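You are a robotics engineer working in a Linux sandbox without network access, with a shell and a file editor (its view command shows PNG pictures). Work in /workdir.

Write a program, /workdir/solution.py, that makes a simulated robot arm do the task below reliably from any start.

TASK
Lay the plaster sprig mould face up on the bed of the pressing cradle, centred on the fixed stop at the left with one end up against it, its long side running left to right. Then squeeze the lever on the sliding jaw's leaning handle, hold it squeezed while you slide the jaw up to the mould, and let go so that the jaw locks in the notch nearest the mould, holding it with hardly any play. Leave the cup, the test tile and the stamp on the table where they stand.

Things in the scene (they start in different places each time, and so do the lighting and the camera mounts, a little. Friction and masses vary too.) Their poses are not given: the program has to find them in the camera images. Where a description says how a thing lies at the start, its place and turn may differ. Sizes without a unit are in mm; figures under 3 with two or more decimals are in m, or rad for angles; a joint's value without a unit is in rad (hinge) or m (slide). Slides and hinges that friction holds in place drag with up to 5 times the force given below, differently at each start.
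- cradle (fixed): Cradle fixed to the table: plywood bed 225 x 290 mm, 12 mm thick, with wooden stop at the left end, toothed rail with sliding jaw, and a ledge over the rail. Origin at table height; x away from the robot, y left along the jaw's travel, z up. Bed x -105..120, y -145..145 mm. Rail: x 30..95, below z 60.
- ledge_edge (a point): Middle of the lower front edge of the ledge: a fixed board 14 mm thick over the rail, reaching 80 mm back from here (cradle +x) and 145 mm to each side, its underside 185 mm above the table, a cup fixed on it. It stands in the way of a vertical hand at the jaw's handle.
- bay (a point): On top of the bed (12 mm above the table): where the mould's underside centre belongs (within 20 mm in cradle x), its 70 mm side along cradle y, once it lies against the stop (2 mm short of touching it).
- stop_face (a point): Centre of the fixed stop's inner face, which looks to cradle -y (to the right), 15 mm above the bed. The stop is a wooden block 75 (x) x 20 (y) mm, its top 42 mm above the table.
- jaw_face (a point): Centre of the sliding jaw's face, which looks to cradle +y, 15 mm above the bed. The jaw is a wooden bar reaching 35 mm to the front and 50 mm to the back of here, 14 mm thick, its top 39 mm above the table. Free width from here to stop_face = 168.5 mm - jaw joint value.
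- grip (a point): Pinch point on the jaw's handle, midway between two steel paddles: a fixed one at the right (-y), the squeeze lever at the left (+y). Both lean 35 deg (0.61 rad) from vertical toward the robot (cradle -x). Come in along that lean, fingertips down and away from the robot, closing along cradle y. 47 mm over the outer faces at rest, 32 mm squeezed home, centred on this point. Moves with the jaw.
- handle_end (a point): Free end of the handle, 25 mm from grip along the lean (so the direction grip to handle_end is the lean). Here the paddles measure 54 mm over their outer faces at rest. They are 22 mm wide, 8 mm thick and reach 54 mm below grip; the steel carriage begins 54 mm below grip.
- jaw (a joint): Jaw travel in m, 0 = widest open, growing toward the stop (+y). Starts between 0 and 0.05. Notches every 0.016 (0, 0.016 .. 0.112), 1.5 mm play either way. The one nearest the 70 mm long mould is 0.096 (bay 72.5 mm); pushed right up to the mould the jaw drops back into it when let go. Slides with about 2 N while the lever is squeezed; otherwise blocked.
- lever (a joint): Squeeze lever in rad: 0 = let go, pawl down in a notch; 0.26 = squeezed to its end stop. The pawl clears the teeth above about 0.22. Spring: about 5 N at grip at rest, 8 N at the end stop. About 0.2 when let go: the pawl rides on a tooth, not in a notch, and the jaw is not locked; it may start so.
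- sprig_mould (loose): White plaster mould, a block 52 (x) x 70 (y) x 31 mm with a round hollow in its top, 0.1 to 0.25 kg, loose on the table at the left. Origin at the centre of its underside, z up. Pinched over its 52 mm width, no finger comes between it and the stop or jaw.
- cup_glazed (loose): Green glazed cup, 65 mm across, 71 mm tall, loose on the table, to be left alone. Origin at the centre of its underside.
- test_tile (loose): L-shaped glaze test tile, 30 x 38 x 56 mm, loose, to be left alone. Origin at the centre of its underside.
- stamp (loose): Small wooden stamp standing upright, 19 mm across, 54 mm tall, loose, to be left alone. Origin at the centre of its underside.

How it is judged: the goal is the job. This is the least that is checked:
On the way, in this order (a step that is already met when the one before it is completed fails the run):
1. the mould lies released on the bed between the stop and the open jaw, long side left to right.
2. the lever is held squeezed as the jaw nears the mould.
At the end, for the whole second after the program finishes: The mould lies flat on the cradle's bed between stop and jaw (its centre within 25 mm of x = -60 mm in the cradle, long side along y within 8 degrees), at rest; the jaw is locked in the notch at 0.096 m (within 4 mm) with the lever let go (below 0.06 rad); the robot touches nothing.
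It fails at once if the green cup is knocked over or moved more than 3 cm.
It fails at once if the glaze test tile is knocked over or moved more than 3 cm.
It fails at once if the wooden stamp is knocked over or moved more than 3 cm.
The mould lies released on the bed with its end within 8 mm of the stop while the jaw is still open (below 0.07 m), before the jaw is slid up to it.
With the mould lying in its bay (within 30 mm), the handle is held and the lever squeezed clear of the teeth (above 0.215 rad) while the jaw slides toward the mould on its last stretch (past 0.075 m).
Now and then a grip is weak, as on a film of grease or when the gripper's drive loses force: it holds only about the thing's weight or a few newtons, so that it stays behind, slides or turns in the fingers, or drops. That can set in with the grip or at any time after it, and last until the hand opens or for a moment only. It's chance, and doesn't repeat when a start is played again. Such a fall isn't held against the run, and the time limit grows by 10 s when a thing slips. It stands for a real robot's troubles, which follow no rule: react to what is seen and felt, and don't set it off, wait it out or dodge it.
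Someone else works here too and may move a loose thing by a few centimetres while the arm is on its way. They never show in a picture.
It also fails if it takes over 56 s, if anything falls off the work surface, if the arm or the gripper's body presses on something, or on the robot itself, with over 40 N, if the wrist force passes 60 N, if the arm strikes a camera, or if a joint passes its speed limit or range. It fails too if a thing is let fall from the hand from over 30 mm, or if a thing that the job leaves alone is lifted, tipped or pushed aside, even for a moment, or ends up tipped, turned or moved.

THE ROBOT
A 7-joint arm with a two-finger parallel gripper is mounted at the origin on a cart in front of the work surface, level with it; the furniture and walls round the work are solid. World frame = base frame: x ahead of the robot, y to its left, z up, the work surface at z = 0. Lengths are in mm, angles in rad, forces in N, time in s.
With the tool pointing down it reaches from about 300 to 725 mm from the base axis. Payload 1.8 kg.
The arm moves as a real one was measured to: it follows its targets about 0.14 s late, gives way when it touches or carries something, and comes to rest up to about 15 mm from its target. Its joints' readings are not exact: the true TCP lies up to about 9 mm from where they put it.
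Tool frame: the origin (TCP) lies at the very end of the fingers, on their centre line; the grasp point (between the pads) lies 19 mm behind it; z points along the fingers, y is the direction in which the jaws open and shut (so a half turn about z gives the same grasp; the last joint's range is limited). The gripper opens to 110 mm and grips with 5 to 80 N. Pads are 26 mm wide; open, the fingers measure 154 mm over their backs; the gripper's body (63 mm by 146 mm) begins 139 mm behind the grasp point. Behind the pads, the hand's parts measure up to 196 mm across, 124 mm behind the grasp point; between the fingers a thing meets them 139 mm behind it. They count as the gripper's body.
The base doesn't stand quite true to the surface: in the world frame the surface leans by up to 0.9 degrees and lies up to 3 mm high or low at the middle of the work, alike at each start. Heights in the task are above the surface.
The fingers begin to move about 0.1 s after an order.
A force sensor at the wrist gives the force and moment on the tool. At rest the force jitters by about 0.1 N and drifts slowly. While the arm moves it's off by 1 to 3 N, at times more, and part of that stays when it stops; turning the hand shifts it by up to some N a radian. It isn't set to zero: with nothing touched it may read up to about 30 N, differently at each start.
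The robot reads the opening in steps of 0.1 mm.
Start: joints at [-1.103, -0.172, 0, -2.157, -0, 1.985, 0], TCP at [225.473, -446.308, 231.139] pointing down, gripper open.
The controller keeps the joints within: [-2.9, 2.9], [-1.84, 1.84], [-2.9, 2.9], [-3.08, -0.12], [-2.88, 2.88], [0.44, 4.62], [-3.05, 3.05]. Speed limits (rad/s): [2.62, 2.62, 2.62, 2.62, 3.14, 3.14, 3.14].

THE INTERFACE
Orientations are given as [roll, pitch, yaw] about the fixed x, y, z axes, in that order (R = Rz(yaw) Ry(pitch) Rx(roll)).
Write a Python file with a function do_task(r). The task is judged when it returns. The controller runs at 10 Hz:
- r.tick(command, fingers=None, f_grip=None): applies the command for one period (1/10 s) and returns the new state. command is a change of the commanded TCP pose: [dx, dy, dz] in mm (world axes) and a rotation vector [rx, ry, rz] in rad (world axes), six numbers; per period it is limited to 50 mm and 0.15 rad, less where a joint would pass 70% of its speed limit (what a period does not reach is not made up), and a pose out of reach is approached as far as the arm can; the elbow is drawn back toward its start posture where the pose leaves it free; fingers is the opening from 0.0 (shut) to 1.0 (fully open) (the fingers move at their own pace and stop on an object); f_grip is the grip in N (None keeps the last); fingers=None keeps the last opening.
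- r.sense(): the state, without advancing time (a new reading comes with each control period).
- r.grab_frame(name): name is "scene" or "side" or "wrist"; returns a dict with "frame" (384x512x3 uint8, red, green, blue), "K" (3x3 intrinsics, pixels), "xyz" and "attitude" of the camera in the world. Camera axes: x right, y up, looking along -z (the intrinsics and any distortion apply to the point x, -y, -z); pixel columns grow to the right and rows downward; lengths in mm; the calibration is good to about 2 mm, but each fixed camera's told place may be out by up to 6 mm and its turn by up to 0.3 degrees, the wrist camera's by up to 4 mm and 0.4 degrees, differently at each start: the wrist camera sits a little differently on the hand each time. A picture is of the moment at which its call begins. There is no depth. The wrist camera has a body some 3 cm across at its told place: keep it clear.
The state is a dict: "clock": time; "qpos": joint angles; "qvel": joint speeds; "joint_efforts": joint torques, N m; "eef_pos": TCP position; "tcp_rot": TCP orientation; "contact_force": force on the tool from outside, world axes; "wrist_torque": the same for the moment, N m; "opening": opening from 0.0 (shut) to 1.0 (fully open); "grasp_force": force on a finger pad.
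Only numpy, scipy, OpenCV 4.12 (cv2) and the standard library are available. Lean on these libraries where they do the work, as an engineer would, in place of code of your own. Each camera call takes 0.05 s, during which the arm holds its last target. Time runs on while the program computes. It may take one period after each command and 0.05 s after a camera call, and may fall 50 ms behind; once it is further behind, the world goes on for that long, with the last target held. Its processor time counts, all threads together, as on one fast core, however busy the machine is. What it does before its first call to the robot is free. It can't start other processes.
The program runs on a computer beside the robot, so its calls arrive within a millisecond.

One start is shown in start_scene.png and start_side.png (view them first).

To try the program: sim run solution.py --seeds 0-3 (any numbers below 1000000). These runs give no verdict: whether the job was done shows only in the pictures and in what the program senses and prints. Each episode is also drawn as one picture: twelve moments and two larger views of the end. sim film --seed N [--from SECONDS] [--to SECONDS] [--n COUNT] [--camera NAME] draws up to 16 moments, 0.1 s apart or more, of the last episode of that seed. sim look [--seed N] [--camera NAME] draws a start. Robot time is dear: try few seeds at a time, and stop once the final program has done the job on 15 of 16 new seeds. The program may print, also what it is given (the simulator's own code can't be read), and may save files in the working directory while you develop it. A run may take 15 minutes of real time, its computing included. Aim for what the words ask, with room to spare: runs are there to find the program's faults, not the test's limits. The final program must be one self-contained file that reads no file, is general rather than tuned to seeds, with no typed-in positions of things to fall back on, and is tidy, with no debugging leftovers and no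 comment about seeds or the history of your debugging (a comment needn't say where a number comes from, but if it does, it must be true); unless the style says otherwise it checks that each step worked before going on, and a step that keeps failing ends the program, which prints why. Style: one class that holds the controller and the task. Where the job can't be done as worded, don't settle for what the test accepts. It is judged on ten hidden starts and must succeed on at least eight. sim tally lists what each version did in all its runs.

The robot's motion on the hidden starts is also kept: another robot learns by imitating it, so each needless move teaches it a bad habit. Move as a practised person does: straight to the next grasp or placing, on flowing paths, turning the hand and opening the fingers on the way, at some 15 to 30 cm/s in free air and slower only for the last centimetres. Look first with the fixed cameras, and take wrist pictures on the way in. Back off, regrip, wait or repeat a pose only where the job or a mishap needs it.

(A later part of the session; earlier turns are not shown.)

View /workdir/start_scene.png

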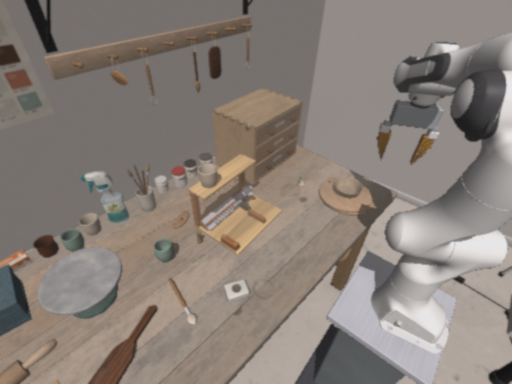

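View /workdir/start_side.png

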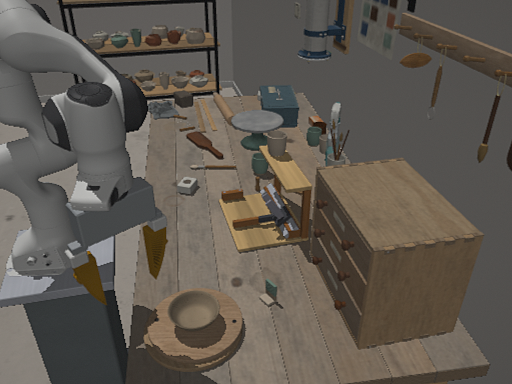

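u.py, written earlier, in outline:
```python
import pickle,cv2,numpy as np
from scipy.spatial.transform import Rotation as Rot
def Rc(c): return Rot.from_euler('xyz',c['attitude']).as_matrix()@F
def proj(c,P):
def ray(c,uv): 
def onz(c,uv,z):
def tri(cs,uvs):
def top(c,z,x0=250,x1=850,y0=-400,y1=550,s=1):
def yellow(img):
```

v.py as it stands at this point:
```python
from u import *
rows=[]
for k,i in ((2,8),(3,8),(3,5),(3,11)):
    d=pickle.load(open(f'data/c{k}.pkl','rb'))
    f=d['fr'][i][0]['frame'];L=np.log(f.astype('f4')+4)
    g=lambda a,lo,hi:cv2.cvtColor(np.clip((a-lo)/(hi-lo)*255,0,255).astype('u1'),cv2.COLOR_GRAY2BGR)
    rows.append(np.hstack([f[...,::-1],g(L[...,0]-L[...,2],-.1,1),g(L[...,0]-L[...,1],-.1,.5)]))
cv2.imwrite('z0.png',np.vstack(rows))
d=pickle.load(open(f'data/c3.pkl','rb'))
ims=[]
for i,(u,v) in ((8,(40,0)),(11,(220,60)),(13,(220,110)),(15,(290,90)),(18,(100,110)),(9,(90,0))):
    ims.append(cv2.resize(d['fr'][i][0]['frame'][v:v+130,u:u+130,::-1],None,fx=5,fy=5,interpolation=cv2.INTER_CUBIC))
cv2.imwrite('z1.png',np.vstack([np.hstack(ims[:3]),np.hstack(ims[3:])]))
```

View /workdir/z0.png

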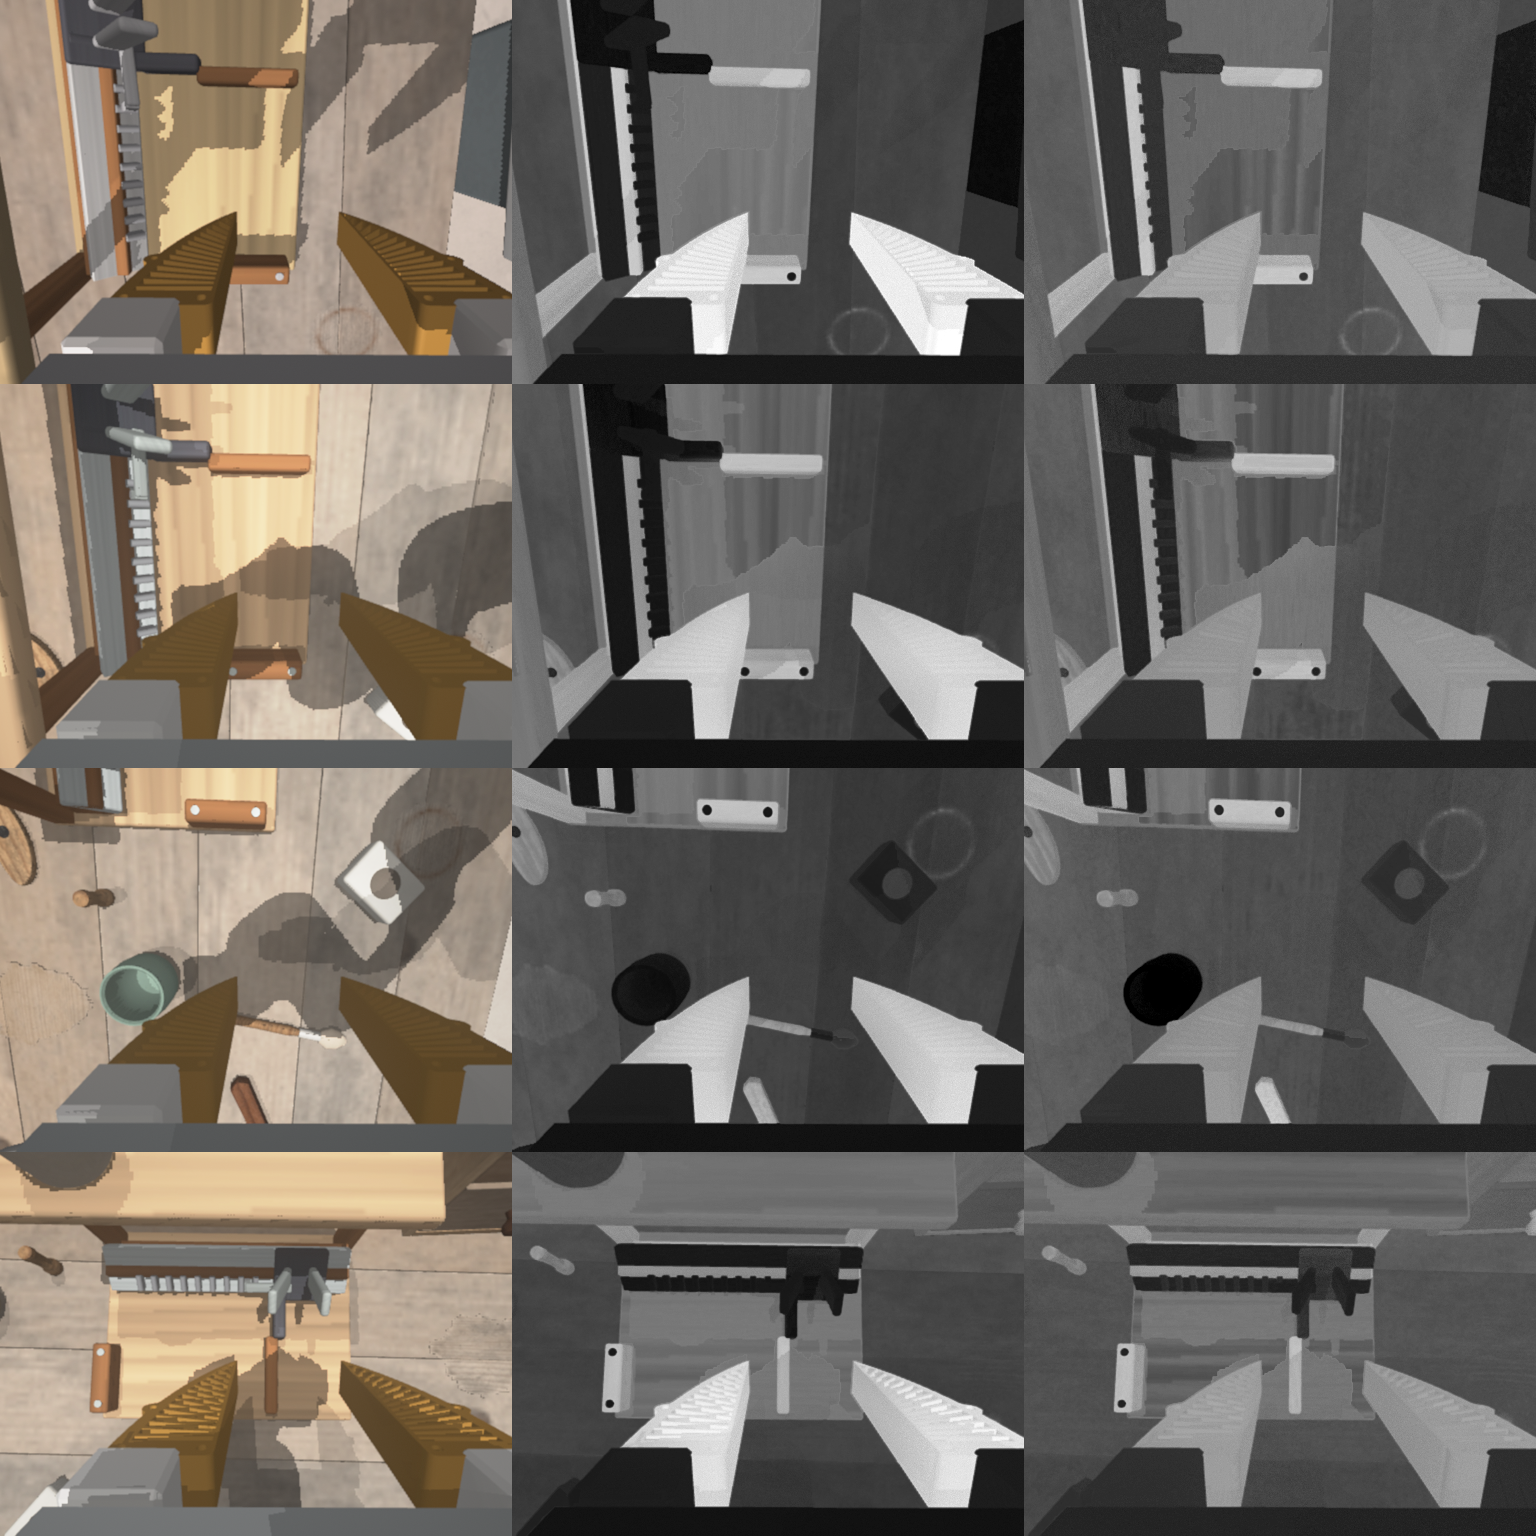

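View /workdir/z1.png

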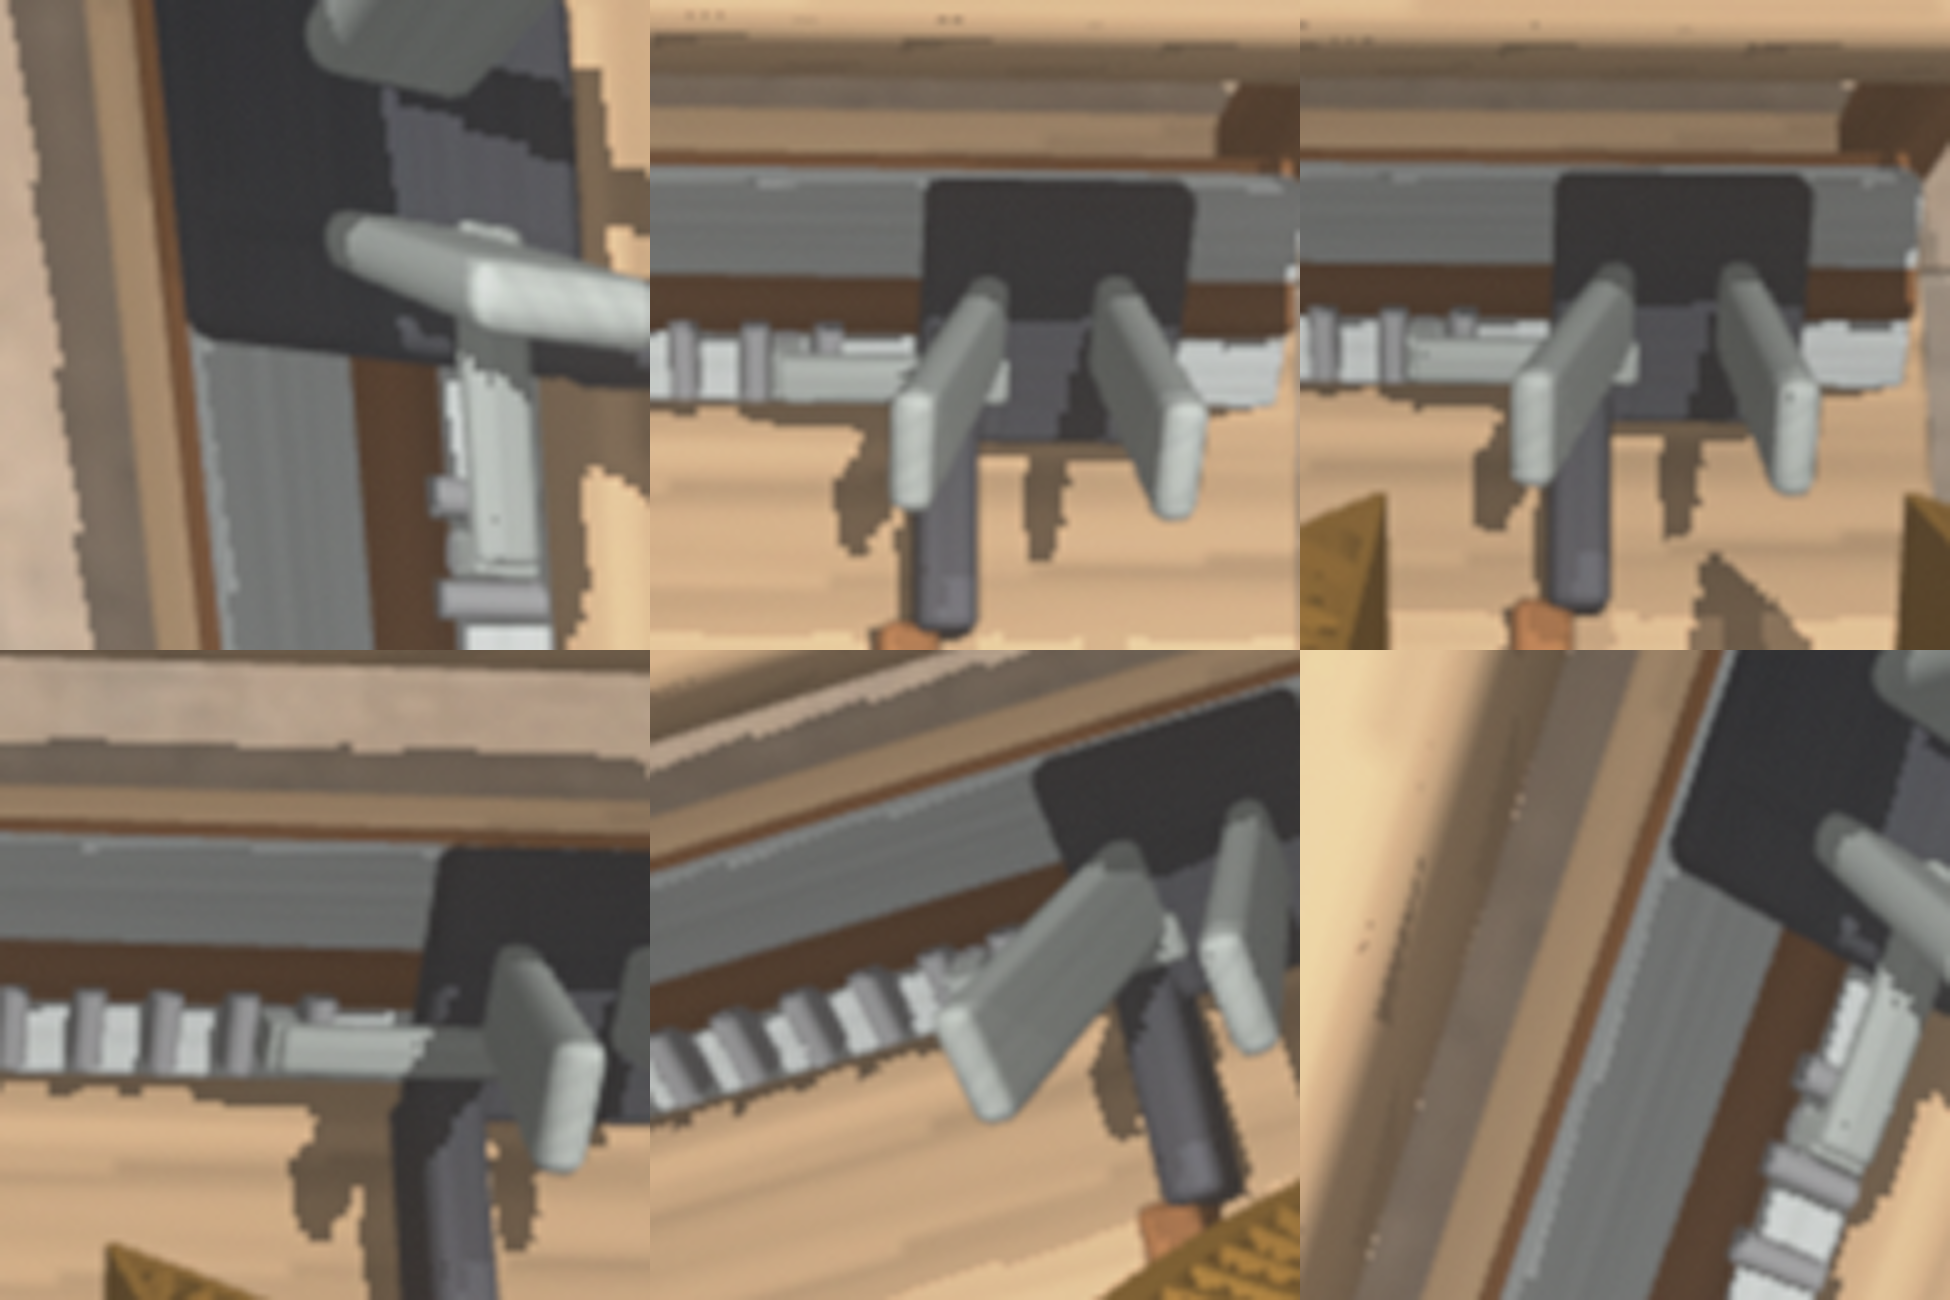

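```bash
cd /workdir; cat > v.py <<'E'
from u import *
ims=[]
for k in (0,1,2,3):
    d=pickle.load(open(f'data/c{k}.pkl','rb'));c=d['wrist'];s=d['s'];R=Rot.from_euler('xyz',s['tcp_rot'])
    L=np.log(c['frame'].astype('f4')+4);w=np.clip((L[...,0]-L[...,2])*230,0,255).astype('u1')
    im=cv2.cvtColor(cv2.resize(w[190:350,130:450],None,fx=3,fy=3,interpolation=cv2.INTER_CUBIC),cv2.COLOR_GRAY2BGR)
    for x in (-13,13):
      for y in (-55,55):
        for z in (0,-20,-40,-60):
            u=(proj(c,s['eef_pos']+R.apply([x,y,z]))-[130,190]+.5)*3-.5
            cv2.circle(im,tuple(np.round(u).astype(int)),2,(0,0,255),-1)
    ims.append(im)
cv2.imwrite('z0.png',np.vstack([np.hstack(ims[:2]),np.hstack(ims[2:])]))
d=pickle.load(open(f'data/c2.pkl','rb'));e=pickle.load(open(f'data/c3.pkl','rb'))
z=lambda f,u,v:cv2.resize(f[0]['frame'][v:v+110,u:u+110,::-1],None,fx=6,fy=6,interpolation=cv2.INTER_CUBIC)
cv2.imwrite('z1.png',np.hstack([z(d['fr'][5],240,210),z(e['fr'][5],325,60),z(e['fr'][5],170,0)]))
E
python3 v.py
```

View /workdir/z0.png

View /workdir/z1.png

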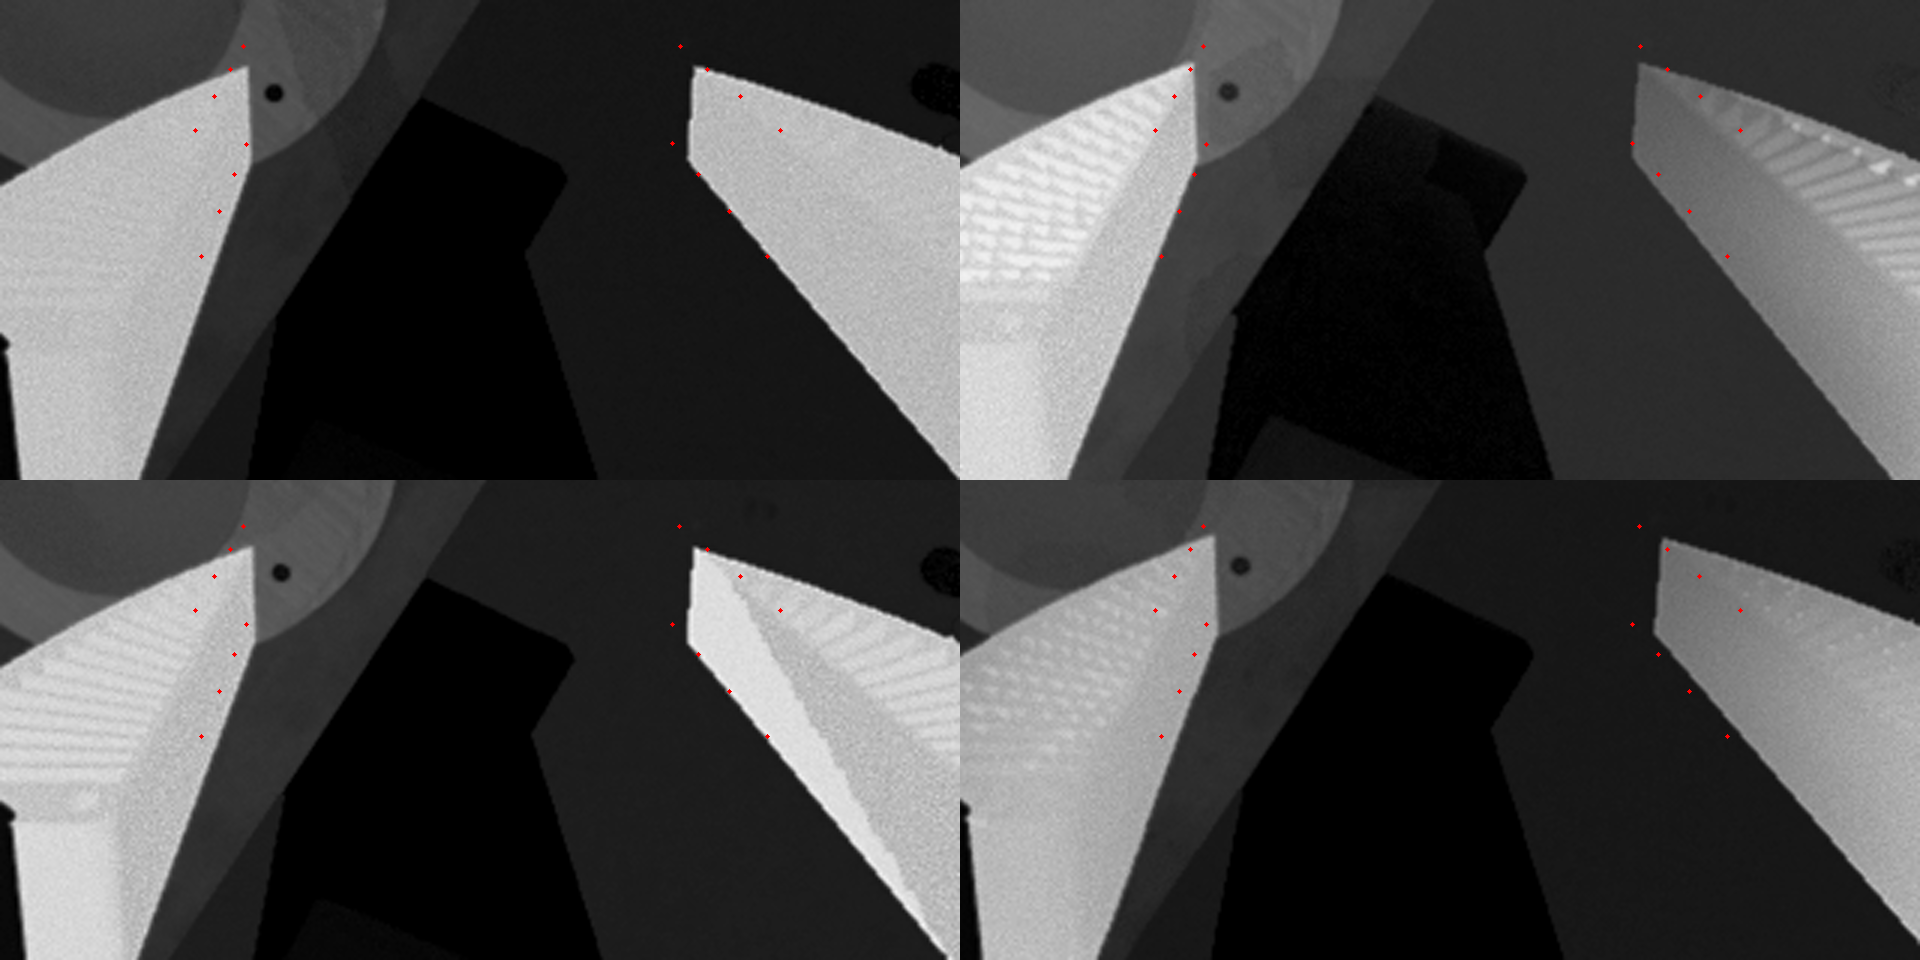

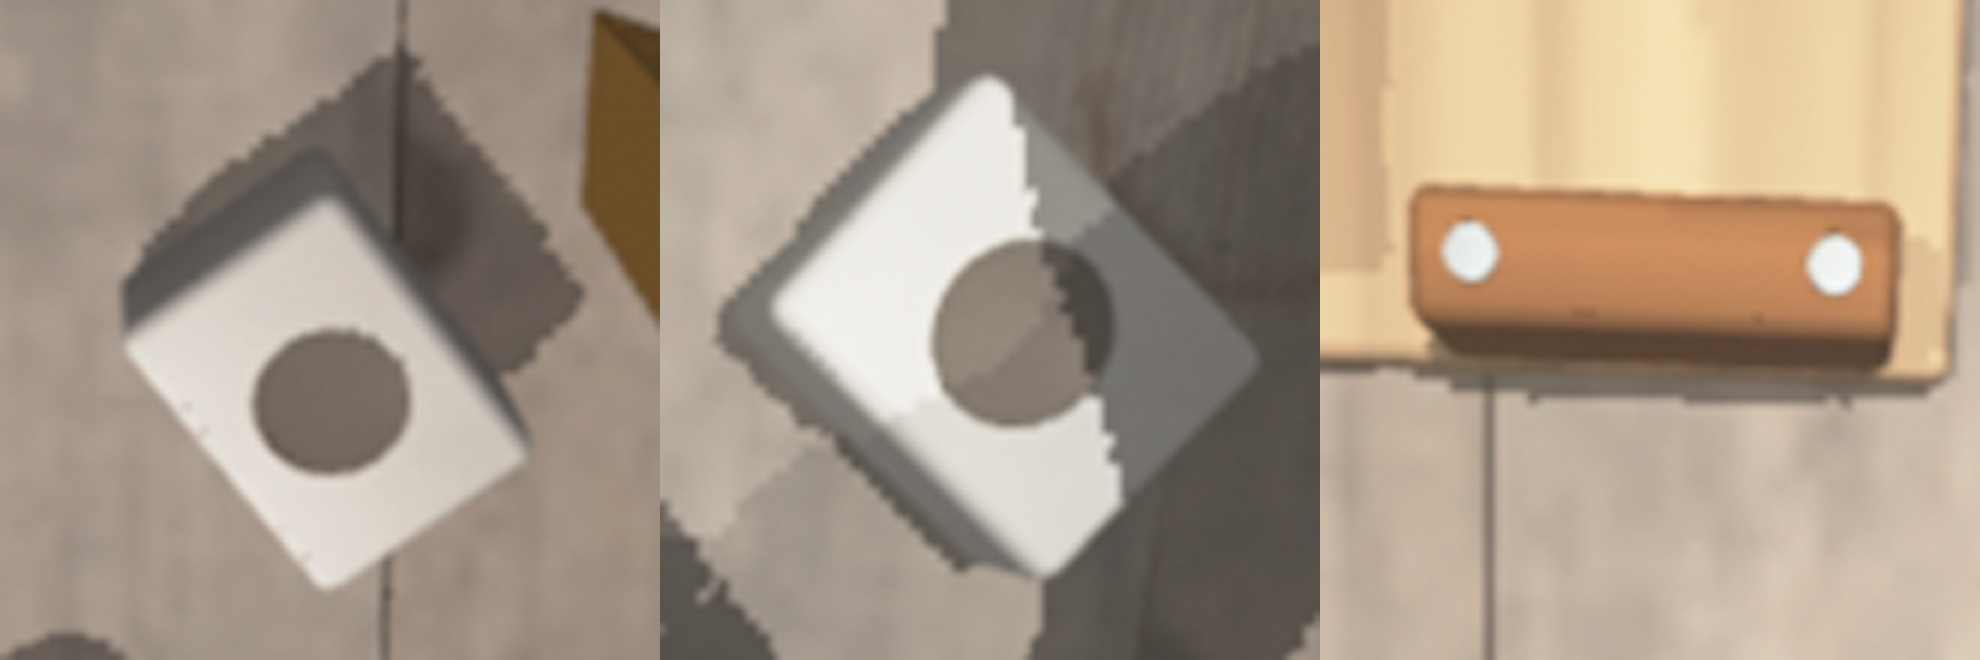

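```bash
cd /workdir; cat > v.py <<'E'
from u import *
from scipy.ndimage import map_coordinates
for k in (2,3):
  d=pickle.load(open(f'data/c{k}.pkl','rb'));rows=[]
  for c,s,_ in d['fr']:
    L=np.log(c['frame'].astype('f4')+4);w=L[...,0]-L[...,2]
    p=w[222:236].mean(0);g=np.gradient(p);W=s['opening']*110
    out=[]
    for sg in (-1,1):
        u0=int(258+1.31*(19.3+sg*W/2))+2; seg=sg*g[u0-9:u0+10];i=seg.argmax()
        a,b,cc=seg[i-1:i+2];out.append(u0-9+i+.5*(a-cc)/(a-2*b+cc))
    rows.append([W,out[1]-out[0],np.mean(out)])
  rows=np.array(rows);print(rows.T);print(np.polyfit(rows[:,0],rows[:,1],1))
R=Rot.from_euler('xyz',s['tcp_rot']);print(proj(c,s['eef_pos']+R.apply([[0,-55,0],[0,55,0]]))@[1,0]@[-1,1]/110,proj(c,s['eef_pos']))
E
python3 v.py
```

```text
[[110.05 110.05 110.05  77.02  77.02  77.02  77.02  77.02  77.02  77.02  77.02  77.02  77.02  77.02  33.03  33.03  60.51  60.51  60.51]
 [145.37 144.78 144.79 101.72 101.77 101.79 101.8  101.77 101.88 101.88 101.24 101.38 101.36 101.38  42.19  42.36  79.83  79.65  79.66]
 [286.85 286.5  286.54 286.76 286.81 286.81 286.82 286.88 286.85 286.75 286.69 286.69 286.74 286.73 287.42 287.52 286.57 286.51 286.51]]
[ 1.33 -1.06]
[[110.05 110.05 110.05  77.02  77.02  77.02  77.02  77.02  77.02  77.02  77.02  77.02  77.02  77.02  33.03  33.03  60.51  60.51  60.51]
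 [146.94 146.62 146.81 103.37 102.59 102.61 102.61 102.67 102.68 102.43 102.88 102.72 103.18 103.17  42.61  42.59  81.56  80.88  80.8 ]
 [288.48 288.32 288.12 288.13 288.17 288.17 288.19 288.17 288.17 288.11 288.28 288.23 288.24 288.2  289.38 289.39 287.95 287.99 287.97]]
[ 1.35 -1.08]
1.3065695838627491 [283.06 221.52]
```

```bash
cd /workdir; cat > vis.py <<'E'
from types import SimpleNamespace

import cv2
import numpy as np
from scipy.optimize import least_squares
from scipy.spatial.transform import Rotation

# ---- Geometry (mm, rad).  A part is (low corner, high corner, contrast, slides with the jaw);
# contrast is +1 for warmer in colour than its surroundings, -1 for colder, 0 if it only hides.
BED_TOP = 12.0
BAY_X = -60.0
STOP_Y = 120.0
JAW_Y = STOP_Y - 168.5
CRADLE = [
    ((-105, -145, 0), (120, 145, BED_TOP), 1, False),
    ((BAY_X - 37.5, STOP_Y, BED_TOP), (BAY_X + 37.5, STOP_Y + 20, 42), 1, False),
    ((BAY_X - 35, JAW_Y - 14, 15), (BAY_X + 50, JAW_Y, 39), 1, True),
    ((40, -145, 185), (120, 145, 199), 1, False),
    ((22, -150, -2), (125, 150, 62), 0, False),
    ((-12, JAW_Y - 65, 50), (60, JAW_Y + 5, 125), 0, True),
]
MOULD_SIZE = np.array([52.0, 70.0, 31.0])
MOULD = [((-26, -35, -15.5), (26, 35, 15.5), -1, False)]
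HOLLOW_RADIUS = 15.0
EDGE_RADIUS = 2.0


def pose(position, rotation):
    matrix = np.eye(4)
    matrix[:3, :3] = rotation.as_matrix()
    matrix[:3, 3] = position
    return matrix


def apply(matrix, points):
    return np.asarray(points, float) @ matrix[:3, :3].T + matrix[:3, 3]


def project(view, points):
    rays = apply(view.from_world, points) @ view.K.T
    return rays[..., :2] / np.maximum(rays[..., 2:], 1.0)


def sample(view, points):
    """Warmth at a 2-D array of world points; NaN where the picture doesn't show them."""
    pixels = project(view, points).astype(np.float32)
    return cv2.remap(view.warmth, pixels, None, cv2.INTER_LINEAR, borderValue=np.nan)


def hidden(points, eye, parts, jaw):
    """Which points lie behind one of the parts, seen from the eye."""
    result = np.zeros(len(points), bool)
    rays = eye - points + 1e-9
    for low, high, _, slides in parts:
        box = np.array([low, high], float) + (0, jaw * slides, 0)
        cuts = (box[:, None] - points) / rays
        result |= np.maximum(cuts.min(0).max(1), 0.003) < np.minimum(cuts.max(0).min(1), 1)
    return result


def outline(parts, eye, jaw=0.0):
    """Visible silhouette samples of rounded boxes: rows of point, outward normal, contrast, slides."""
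    rows = []
    for index, (low, high, contrast, slides) in enumerate(parts):
        if not contrast:
            continue
        half = np.subtract(high, low) / 2 - EDGE_RADIUS
        centre = np.add(high, low) / 2 + (0, jaw * slides, 0)
        edges = []
        for axis, along in enumerate(np.eye(3)):
            steps = np.linspace(-1, 1, int(np.clip(half[axis] / 2, 2, 24)) + 2)[1:-1]
            for signs in ((1, 1), (1, -1), (-1, 1), (-1, -1)):
                out = np.insert(signs, axis, 0)
                middle = centre + out * half
                if np.count_nonzero(out * (eye - middle) > 0) != 1:
                    continue
                normal = np.cross(along, eye - middle)
                normal *= np.sign(normal @ out) / np.linalg.norm(normal)
                points = middle + EDGE_RADIUS * normal + np.outer(steps * half[axis], along)
                edges.append(np.hstack([points, np.tile([*normal, contrast, slides], (len(steps), 1))]))
        edges = np.vstack(edges)
        others = parts[:index] + parts[index + 1:]
        rows.append(edges[~hidden(edges[:, :3] + (0, 0, 1), eye, others, jaw)])
    return np.vstack(rows)


def mould_outline(eye, _jaw=0.0):
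    """The mould's silhouette and, if it faces the eye, the rim of its hollow."""
    angles = np.linspace(0, 2 * np.pi, 24, endpoint=False)
    out = np.c_[np.cos(angles), np.sin(angles), 0 * angles]
    rim = np.c_[HOLLOW_RADIUS * out + (0, 0, MOULD_SIZE[2] / 2), out, np.tile([1, 0], (24, 1))]
    return np.vstack([outline(MOULD, eye), rim])


def cradle_outline(eye, jaw):
    return outline(CRADLE, eye, jaw)


def find_edges(view, frame, rows, reach):
    """Searches across each outline sample for a step in warmth of the expected sign.

    Returns which samples can be seen, which found an edge, the edge pixels and image normals.
    """
    points, normals = apply(frame, rows[:, :3]), rows[:, 3:6] @ frame[:3, :3].T
    depth = np.linalg.norm(points - view.eye, axis=1)
    step = 0.5 * np.median(depth) / view.K[0, 0]
    count = int(reach / step) + 4
    offsets = np.arange(-count, count + 1) * step
    profile = sample(view, points[:, None] + offsets[:, None] * normals[:, None])
    fall = (profile[:, :-4] - profile[:, 4:]) * rows[:, 6:7]
    offsets = offsets[2:-2]
    seen = np.isfinite(fall[:, count - 2])
    score = np.nan_to_num(fall) * np.exp(-0.5 * (offsets / offsets[-1]) ** 2)
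    best = score[:, 1:-1].argmax(1) + 1
    before, peak, after = (fall[np.arange(len(rows)), best + k] for k in (-1, 0, 1))
    found = seen & (peak > 0.025) & (peak >= before) & (peak > after)
    shift = offsets[best[found]] + 0.5 * step * (before - after)[found] / (before + after - 2 * peak)[found]
    edge = points[found] + shift[:, None] * normals[found]
    pixels = project(view, edge)
    across = project(view, edge + normals[found]) - pixels
    return seen, found, pixels, across / np.linalg.norm(across, axis=1, keepdims=True)


def fit(views, model, frame, spread, reaches, jaw=0.0):
    """Moves a model so that its outline lies on the edges in the pictures.

    spread is the expected error of the guess: x, y, z and turns about them (model axes), jaw.
    The result's support is the share of the visible outline that ends up on an edge.
    """
    def moved(change):
        return frame @ pose(change[:3], Rotation.from_rotvec(change[3:6]))

    def misses(change):
        current = moved(change)
        return np.concatenate([
            ((project(view, apply(current, points + np.outer(slides, (0, change[6], 0)))) - pixels)
             * across).sum(1) for view, points, slides, pixels, across in matches])

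    def residuals(scaled):
        miss = misses(scaled * spread)
        return np.r_[np.sign(miss) * np.sqrt(np.log1p((miss / scale) ** 2)) * scale, scaled]

    scaled = np.zeros(7)
    for reach in reaches:
        change = scaled * spread
        current, matches, visible = moved(change), [], 0
        for view in views:
            rows = model(apply(np.linalg.inv(current), view.eye), jaw + change[6])
            seen, found, pixels, across = find_edges(view, current, rows, reach)
            slides = rows[found, 7]
            matches.append((view, rows[found, :3] - np.outer(slides, (0, change[6], 0)), slides, pixels, across))
            visible += seen.sum()
        scale = max(0.7, reach / 5)
        scaled = least_squares(residuals, scaled, method="lm", xtol=1e-3, ftol=1e-3).x
    change = scaled * spread
    hits = np.abs(misses(change)) < 1.2
    on_jaw = np.concatenate([match[2] for match in matches]) > 0
    return SimpleNamespace(frame=moved(change), jaw=jaw + change[6], hits=hits.sum(),
                           jaw_hits=(hits & on_jaw).sum(), support=hits.sum() / max(visible, 1))


def make_view(shot):
    """A picture as warmth, log(red / blue), which shadows hardly change, with its camera."""
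    colour = cv2.GaussianBlur(shot["frame"].astype(np.float32), (0, 0), 0.6) + 4
    camera = pose(shot["xyz"], Rotation.from_euler("xyz", shot["attitude"])) @ np.diag([1, -1, -1, 1])
    return SimpleNamespace(warmth=np.log(colour[..., 0] / colour[..., 2]), colour=colour, K=np.asarray(shot["K"]),
                           eye=camera[:3, 3], from_world=np.linalg.inv(camera))


def finger_outline(_eye, _jaw):
    """Tip edge and far inner edge of both fully open fingers, in the tool frame."""
    rows = []
    for side in (-1, 1):
        rows += [(x, 55 * side, 0, 0, -side, 0, 1, 0) for x in np.linspace(-8, 8, 12)]
        rows += [(-12.5, 55 * side, z, 0, -side, 0, 1, 0) for z in np.linspace(-25, -5, 12)]
    return np.array(rows)


def mask_hand(view, tool, opening):
    """Blanks out the fingers and the gripper's body."""
    blank = np.zeros(view.warmth.shape, np.uint8)
    sections = ((0.5, 14, 2), (-30, 14.5, 13), (-80, 15.5, 27), (-125, 18, 34))
    for side in (-1, 1):
        finger = [(x * width, side * (opening / 2 + y), z)
                  for z, width, thick in sections for x in (-1, 1) for y in (-1, thick)]
        base = [(x, side * (opening / 2 + y), z) for x in (-24, 24) for y in (4, 48) for z in (-108, -160)]
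        for corners in (finger, base):
            hull = cv2.convexHull(project(view, apply(tool, corners)).round().astype(np.int32))
            cv2.fillConvexPoly(blank, hull, 1)
    blank[int(project(view, apply(tool, (34, 0, -158)))[1]):] = 1
    view.warmth[blank > 0] = np.nan
E
cat > v.py <<'E'
from u import *
import vis,time
from vis import *
cv2.setNumThreads(1)
def toolof(c,M): return np.linalg.inv(make_view(c).from_world)@M
def draw(c,v,fr,rows,s=2):
    im=c['frame'][...,::-1].copy();im[np.isnan(v.warmth)]//=2
    im=cv2.resize(im,None,fx=s,fy=s,interpolation=cv2.INTER_CUBIC)
    for u in (project(v,apply(fr,rows[:,:3]))+.5)*s-.5: cv2.circle(im,tuple(np.round(u).astype(int)),1,(255,0,0),-1)
    return im
ims=[]
for k in range(4):
    d=pickle.load(open(f'data/c{k}.pkl','rb'))
    b=coarse([d['scene'],d['side']]);F0=pose([b[1],b[2],0],Rot.from_euler('z',b[3]))
    vs=[make_view(d[n]) for n in ('scene','side')]
    t=time.time();r=fit(vs,cradle_outline,F0,np.array([10,10,3,.005,.005,.05,20]),(20,8,4),25)
    print('fixed',r.frame[:3,3],Rot.from_matrix(r.frame[:3,:3]).as_rotvec()*57.3,r.jaw,r.support,time.time()-t)
    s=d['s'];T=pose(s['eef_pos'],Rot.from_euler('xyz',s['tcp_rot']));v=make_view(d['wrist']);M=v.from_world@T
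    f=fit([v],finger_outline,T,np.array([9,9,9,1e-5,1e-5,1e-5,1]),(9,3));sh=(np.linalg.inv(T)@f.frame)[:3,3];print('finger',sh,f.support)
    for i,(c,s,_) in enumerate(d.get('fr',[])):
        T=toolof(c,M);c=dict(c,xyz=c['xyz']-T[:3,:3]@sh);v=make_view(c);mask_hand(v,T,s['opening']*110)
        t=time.time();w=fit([v],cradle_outline,r.frame,np.array([8,8,8,.01,.01,.02,8]),(14,6,3),r.jaw)
        print(i,w.frame[:3,3],Rot.from_matrix(w.frame[:3,:3]).as_rotvec()*57.3,'%.1f %.2f'%(w.jaw,w.support),w.hits,w.jaw_hits,'%.3f'%(time.time()-t))
        if i in(8,11): ims.append(draw(c,v,w.frame,cradle_outline(apply(np.linalg.inv(w.frame),v.eye),w.jaw)))
cv2.imwrite('z0.png',np.vstack([np.hstack(ims[:2]),np.hstack(ims[2:])]))
E
OMP_NUM_THREADS=1 python3 v.py
```

View /workdir/z0.png

```text
fixed [538.18 -25.39  -2.36] [-0.01 -0.27 -8.79] 40.73362099079303 0.5934291581108829 0.09136056900024414
finger [ 1.23  2.   -5.3 ] 0.4791666666666667
fixed [578.34  -8.01  -6.21] [-0.01 -0.26  7.14] 16.66541252556695 0.5862068965517241 0.06688213348388672
finger [ 1.13 -1.59 -4.87] 0.4791666666666667
fixed [488.96 -32.65  -0.05] [-0.15 -0.   -8.46] 8.223798216239587 0.5852156057494866 0.07270455360412598
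finger [ 0.78  2.84 -3.33] 0.5208333333333334
0 [489.44 -34.18  -0.43] [-0.14 -0.06 -8.05] 8.2 1.00 11 0 0.038
1 [491.08 -29.25 -32.  ] [ 0.86 -0.36 -7.61] 22.7 0.48 54 15 0.053
2 [490.23 -35.86 -26.56] [ 0.12 -0.6  -8.05] 18.1 0.65 88 44 0.067
3 [493.59 -23.81  -5.38] [-0.12  0.47 -8.29] 5.0 0.55 77 32 0.053
4 [493.08 -22.7   -9.18] [ 0.45  0.19 -9.89] 8.2 0.62 53 0 0.056
5 [487.28 -22.06  -8.7 ] [-0.36  0.04 -8.22] 8.2 0.30 24 0 0.069
6 [493.78 -24.42 -27.03] [-0.04 -0.21 -8.06] 8.2 0.52 48 0 0.062
7 [496.61 -24.5   -4.9 ] [-0.02  0.56 -8.13] 5.1 0.57 66 28 0.051
8 [496.7  -23.45  -5.16] [-0.02  0.65 -8.14] 4.7 0.58 67 28 0.053
9 [489.8  -36.24 -20.38] [-0.77 -0.53 -7.39] 16.0 0.64 78 37 0.061
10 [491.72 -35.2   -2.51] [-0.09 -0.14 -7.83] 10.7 0.60 75 30 0.046
11 [492.54 -34.79   0.56] [-0.45 -1.1  -8.38] 8.5 0.79 121 48 0.041
12 [491.44 -37.03  -2.74] [-0.41 -0.13 -8.45] 11.2 0.75 116 36 0.038
13 [491.6  -36.98  -2.69] [-0.43 -0.19 -8.5 ] 11.1 0.77 118 37 0.039
14 [491.02 -33.93  -2.38] [ 0.22 -0.07 -7.92] 8.2 0.56 37 0 0.043
15 [491.26 -34.72  -3.44] [-0.12  0.07 -8.22] 12.2 0.55 36 3 0.052
16 [490.39 -36.08  -0.9 ] [-0.87 -0.12 -9.05] 8.6 0.55 57 19 0.043
17 [473.95 -34.43  -2.73] [-0.46 -0.03 -8.44] 8.2 0.55 39 0 0.072
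18 [492.18 -36.68  -3.94] [-0.29 -0.09 -8.34] 10.7 0.67 58 2 0.048
fixed [608.33  47.53   1.67] [ 0.05 -0.16 -4.59] 2.986448725539219 0.5789473684210527 0.07259154319763184
finger [-0.09  3.52  0.41] 0.6041666666666666
0 [609.13  46.4    2.3 ] [ 0.06 -0.22 -4.25] 5.0 0.93 14 3 0.036
1 [621.66  52.02 -45.23] [ 1.68 -1.57 -5.04] 19.7 0.60 66 36 0.048
2 [614.9   42.67 -26.33] [ 0.04 -0.93 -3.98] 14.1 0.65 91 46 0.045
3 [616.02  68.33 -29.72] [-0.32 -0.82 -3.87] -17.5 0.64 98 37 0.054
4 [616.46  56.27   2.26] [-0.26  0.1  -4.74] 3.0 0.66 55 0 0.072
5 [611.07  46.29 -32.52] [-1.05 -0.32 -4.96] 3.0 0.35 29 0 0.058
6 [615.    56.59   2.8 ] [ 0.11  0.24 -5.06] 3.0 0.63 45 0 0.064
7 [616.99  58.52   2.96] [-0.22  0.57 -4.39] -1.8 0.85 92 46 0.056
8 [615.9   44.9    4.65] [-0.29  0.18 -3.96] 12.1 0.57 70 39 0.048
9 [611.46  44.44 -12.45] [-0.41 -0.39 -3.98] 10.3 0.72 86 42 0.068
10 [613.78  45.04  -6.71] [-0.1  -0.67 -4.82] 8.7 0.64 74 37 0.066
11 [616.56  52.06   7.52] [ 0.29 -0.55 -4.33] 2.5 0.59 87 40 0.064
12 [614.85  48.36   6.22] [-0.08 -0.65 -4.36] 6.3 0.79 102 36 0.058
13 [614.57  48.41   6.44] [-0.11 -0.6  -4.35] 6.3 0.82 105 37 0.063
14 [613.3   54.49   3.2 ] [ 0.17 -0.32 -5.26] 3.0 0.41 25 0 0.075
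15 [612.86  50.7    6.22] [ 0.14 -0.18 -3.92] 4.9 0.60 40 4 0.048
16 [599.96  50.21   6.52] [-0.03 -0.8  -4.2 ] 6.8 0.59 44 21 0.076
17 [598.7   49.34   5.12] [-0.18 -0.29 -4.2 ] 3.0 0.62 42 0 0.054
18 [598.49  49.26   5.35] [-0.21 -0.31 -4.2 ] 3.0 0.59 40 0 0.054
```

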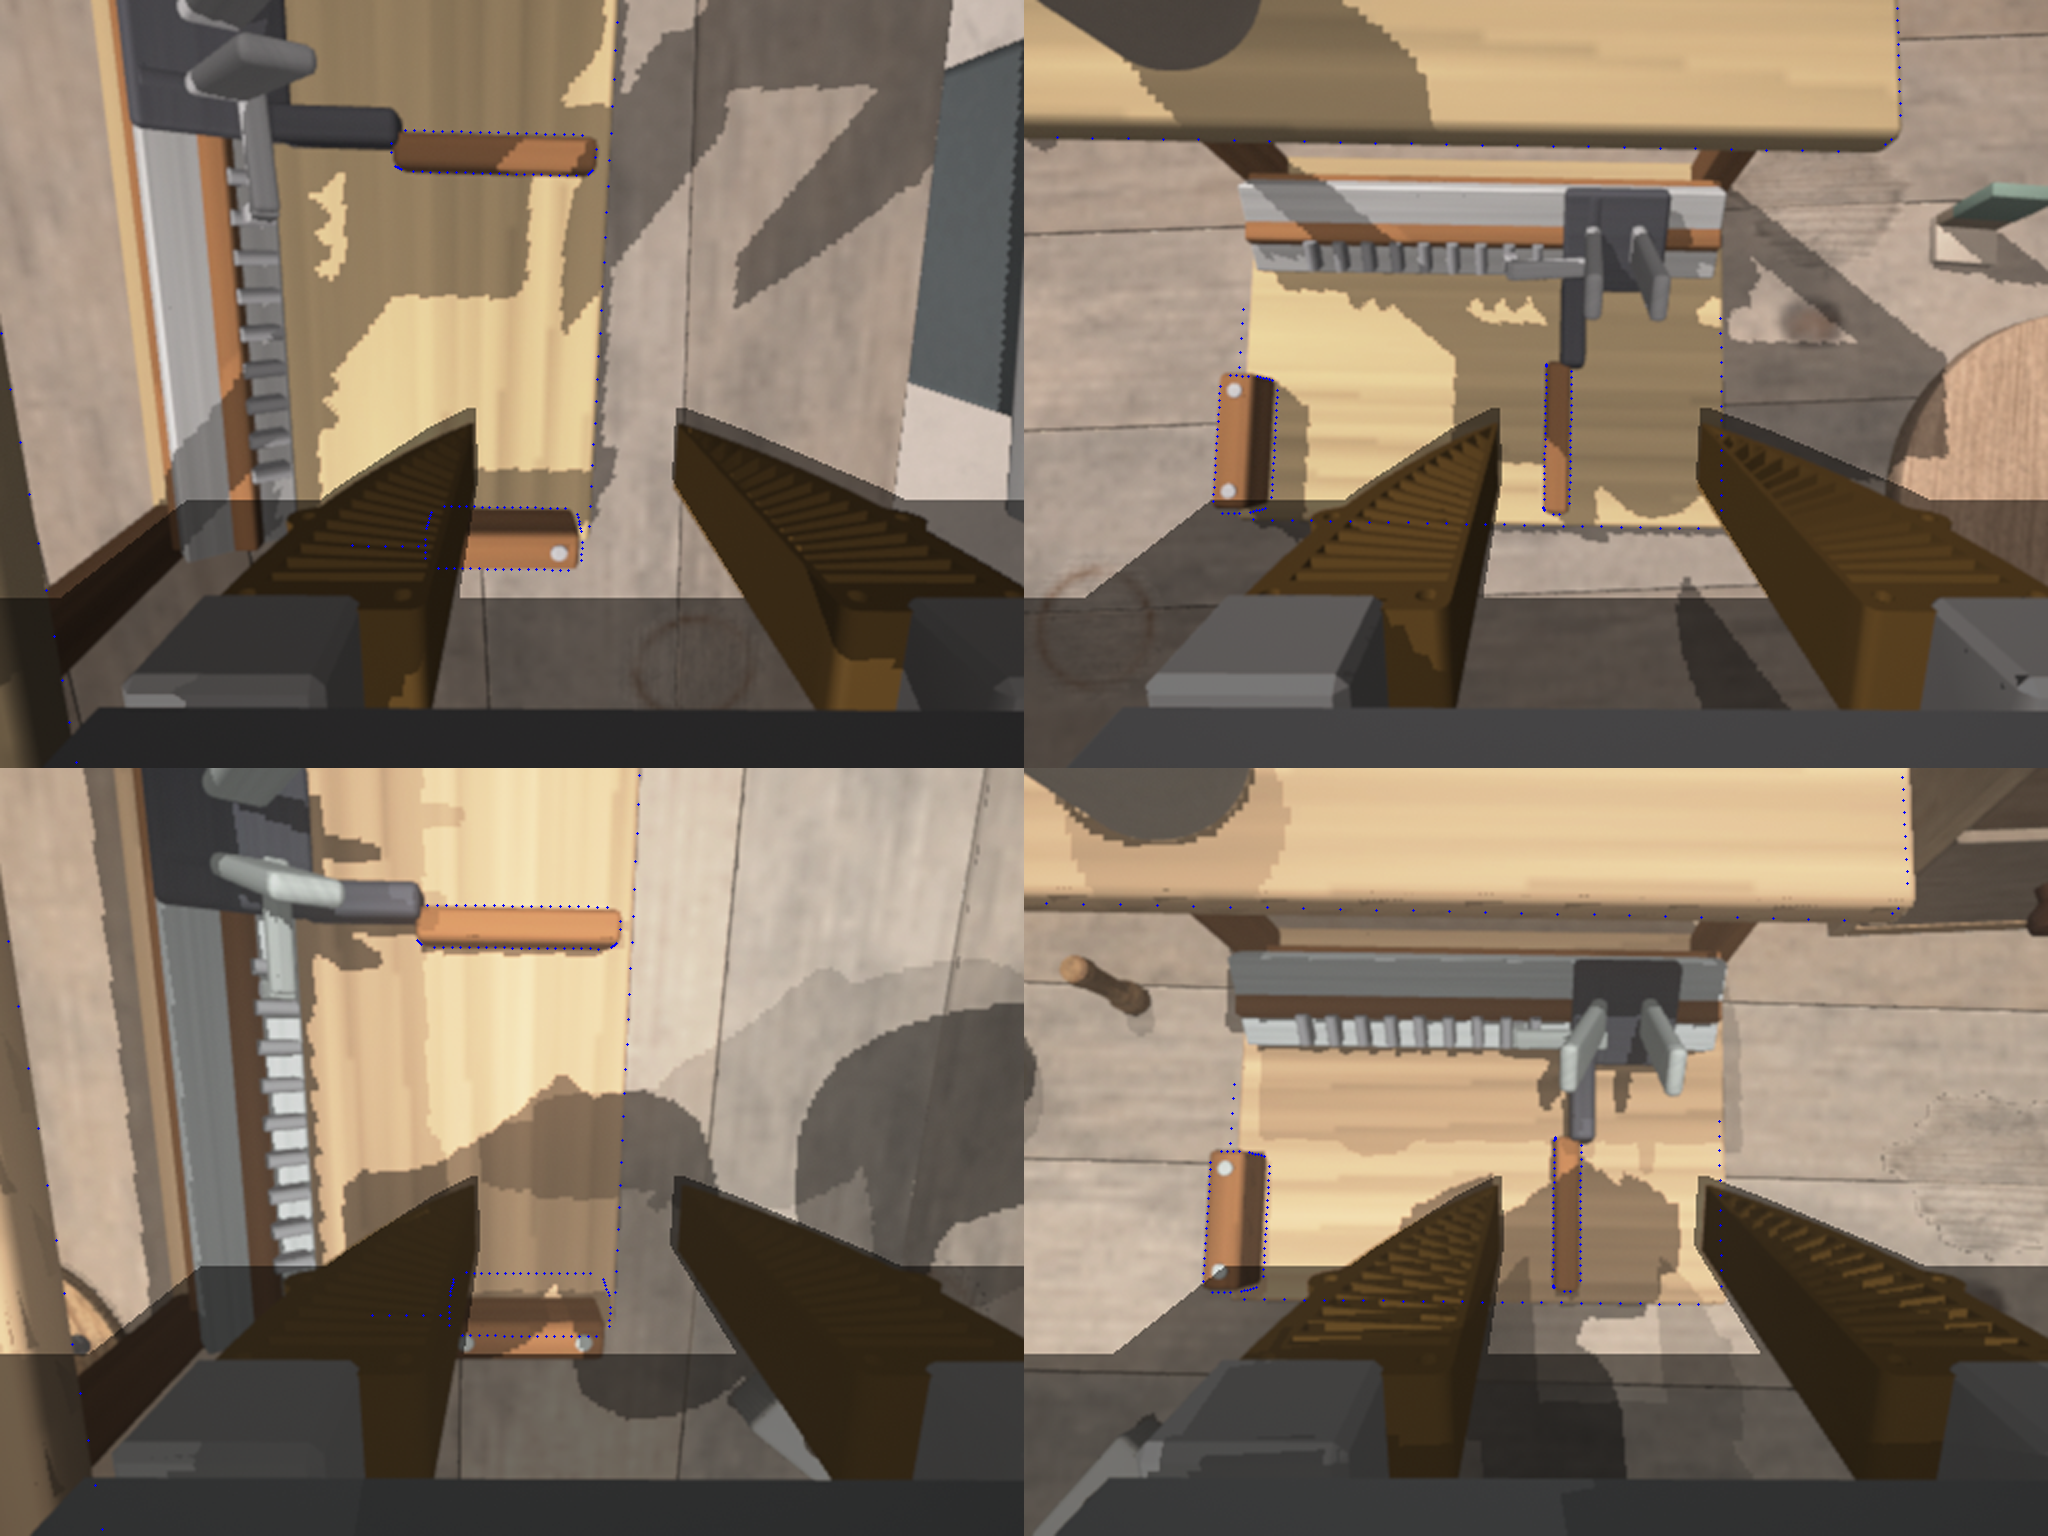

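```bash
cd /workdir; cat > v.py <<'E'
from u import *
import vis,time
from vis import *
from scipy.ndimage import map_coordinates as mc
# finger corners by line fits
def edge(w,p,q,n=12,R=6):
    p,q=np.array(p,float),np.array(q,float);t=(q-p)/np.linalg.norm(q-p);N=np.array([-t[1],t[0]]);o=np.arange(-R,R,.1);pts=[]
    for a in np.linspace(0,1,n):
        c=p+a*(q-p);P=c+o[:,None]*N;g=abs(np.gradient(mc(w,P.T[::-1],order=3)));pts.append(P[g.argmax()])
    l=cv2.fitLine(np.float32(pts),cv2.DIST_HUBER,0,.01,.01).ravel();return np.cross([l[2],l[3],1],[l[2]+l[0],l[3]+l[1],1])
X=lambda a,b:(lambda c:c[:2]/c[2])(np.cross(a,b))
for k in range(4):
    d=pickle.load(open(f'data/c{k}.pkl','rb'));v=make_view(d['wrist']);w=v.warmth
    s=d['s'];T=pose(s['eef_pos'],Rot.from_euler('xyz',s['tcp_rot']))
    tl,ul,ll=edge(w,(212,218),(213,237)),edge(w,(206,214),(192,221)),edge(w,(211,250),(203,273))
    tr,ur,lr=edge(w,(361,218),(360,237)),edge(w,(368,214),(385,219)),edge(w,(364,249),(382,270))
    C=np.array([X(tl,ul),X(tl,ll),X(tr,ur),X(tr,lr)])
    def P(p): return np.array([[p[3],-55,0],[-p[3],-55,0],[p[3],55,0],[-p[3],55,0]])+p[:3]
    r=least_squares(lambda p:(project(v,apply(T,P(p)))-C).ravel(),[0,0,0,13]);print(C.ravel(),r.x,r.fun)
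    Ti=np.linalg.inv(T);e=apply(Ti,v.eye)-r.x[:3]
    def bp(l,u,ax,val):
        uv=[u,-(l[0]*u+l[2])/l[1]];dd=Ti[:3,:3]@ray(d['wrist'],uv);return e+dd*(val-e[ax])/dd[ax]
    print(bp(ul,192,0,r.x[3]),bp(ur,385,0,r.x[3]),bp(ll,203,1,-55),bp(lr,382,1,55))
E
OMP_NUM_THREADS=1 python3 v.py
```

```text
[212.09 211.52 213.01 244.15 361.06 211.64 358.71 242.61] [-2.72  1.86 -6.47 12.5 ] [-0.1   0.07  0.1  -0.76  0.08 -0.06 -0.08  0.75]
[ 12.5  -65.81 -18.62] [ 12.5   65.6  -17.23] [-13.5  -55.   -43.77] [-11.8   55.   -44.39]
[207.13 209.84 208.37 242.28 355.62 209.97 353.78 242.33] [-1.92 -1.81 -5.64 12.75] [-0.01  0.08  0.01  0.02  0.29 -0.06 -0.3  -0.05]
[ 12.75 -62.86 -15.74] [ 12.75  67.26 -22.75] [-13.32 -55.   -23.39] [-12.21  55.   -54.4 ]
[213.31 211.68 214.68 242.54 360.98 212.22 358.31 243.24] [-3.53  2.58 -3.95 12.31] [ 0.15  0.27 -0.15  0.36 -0.11 -0.28  0.11 -0.35]
[ 12.31 -66.97 -19.2 ] [ 12.31  65.26 -19.07] [-11.93 -55.   -50.09] [-12.74  55.   -45.55]
[213.95 206.94 215.34 241.57 363.75 208.81 361.06 240.46] [-0.3   3.54 -6.58 12.96] [ 0.14  0.94 -0.14 -0.55 -0.   -0.94  0.    0.55]
[ 12.96 -66.7  -21.48] [ 12.96  63.08 -18.56] [-11.73 -55.   -52.13] [-13.02  55.   -39.82]
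```

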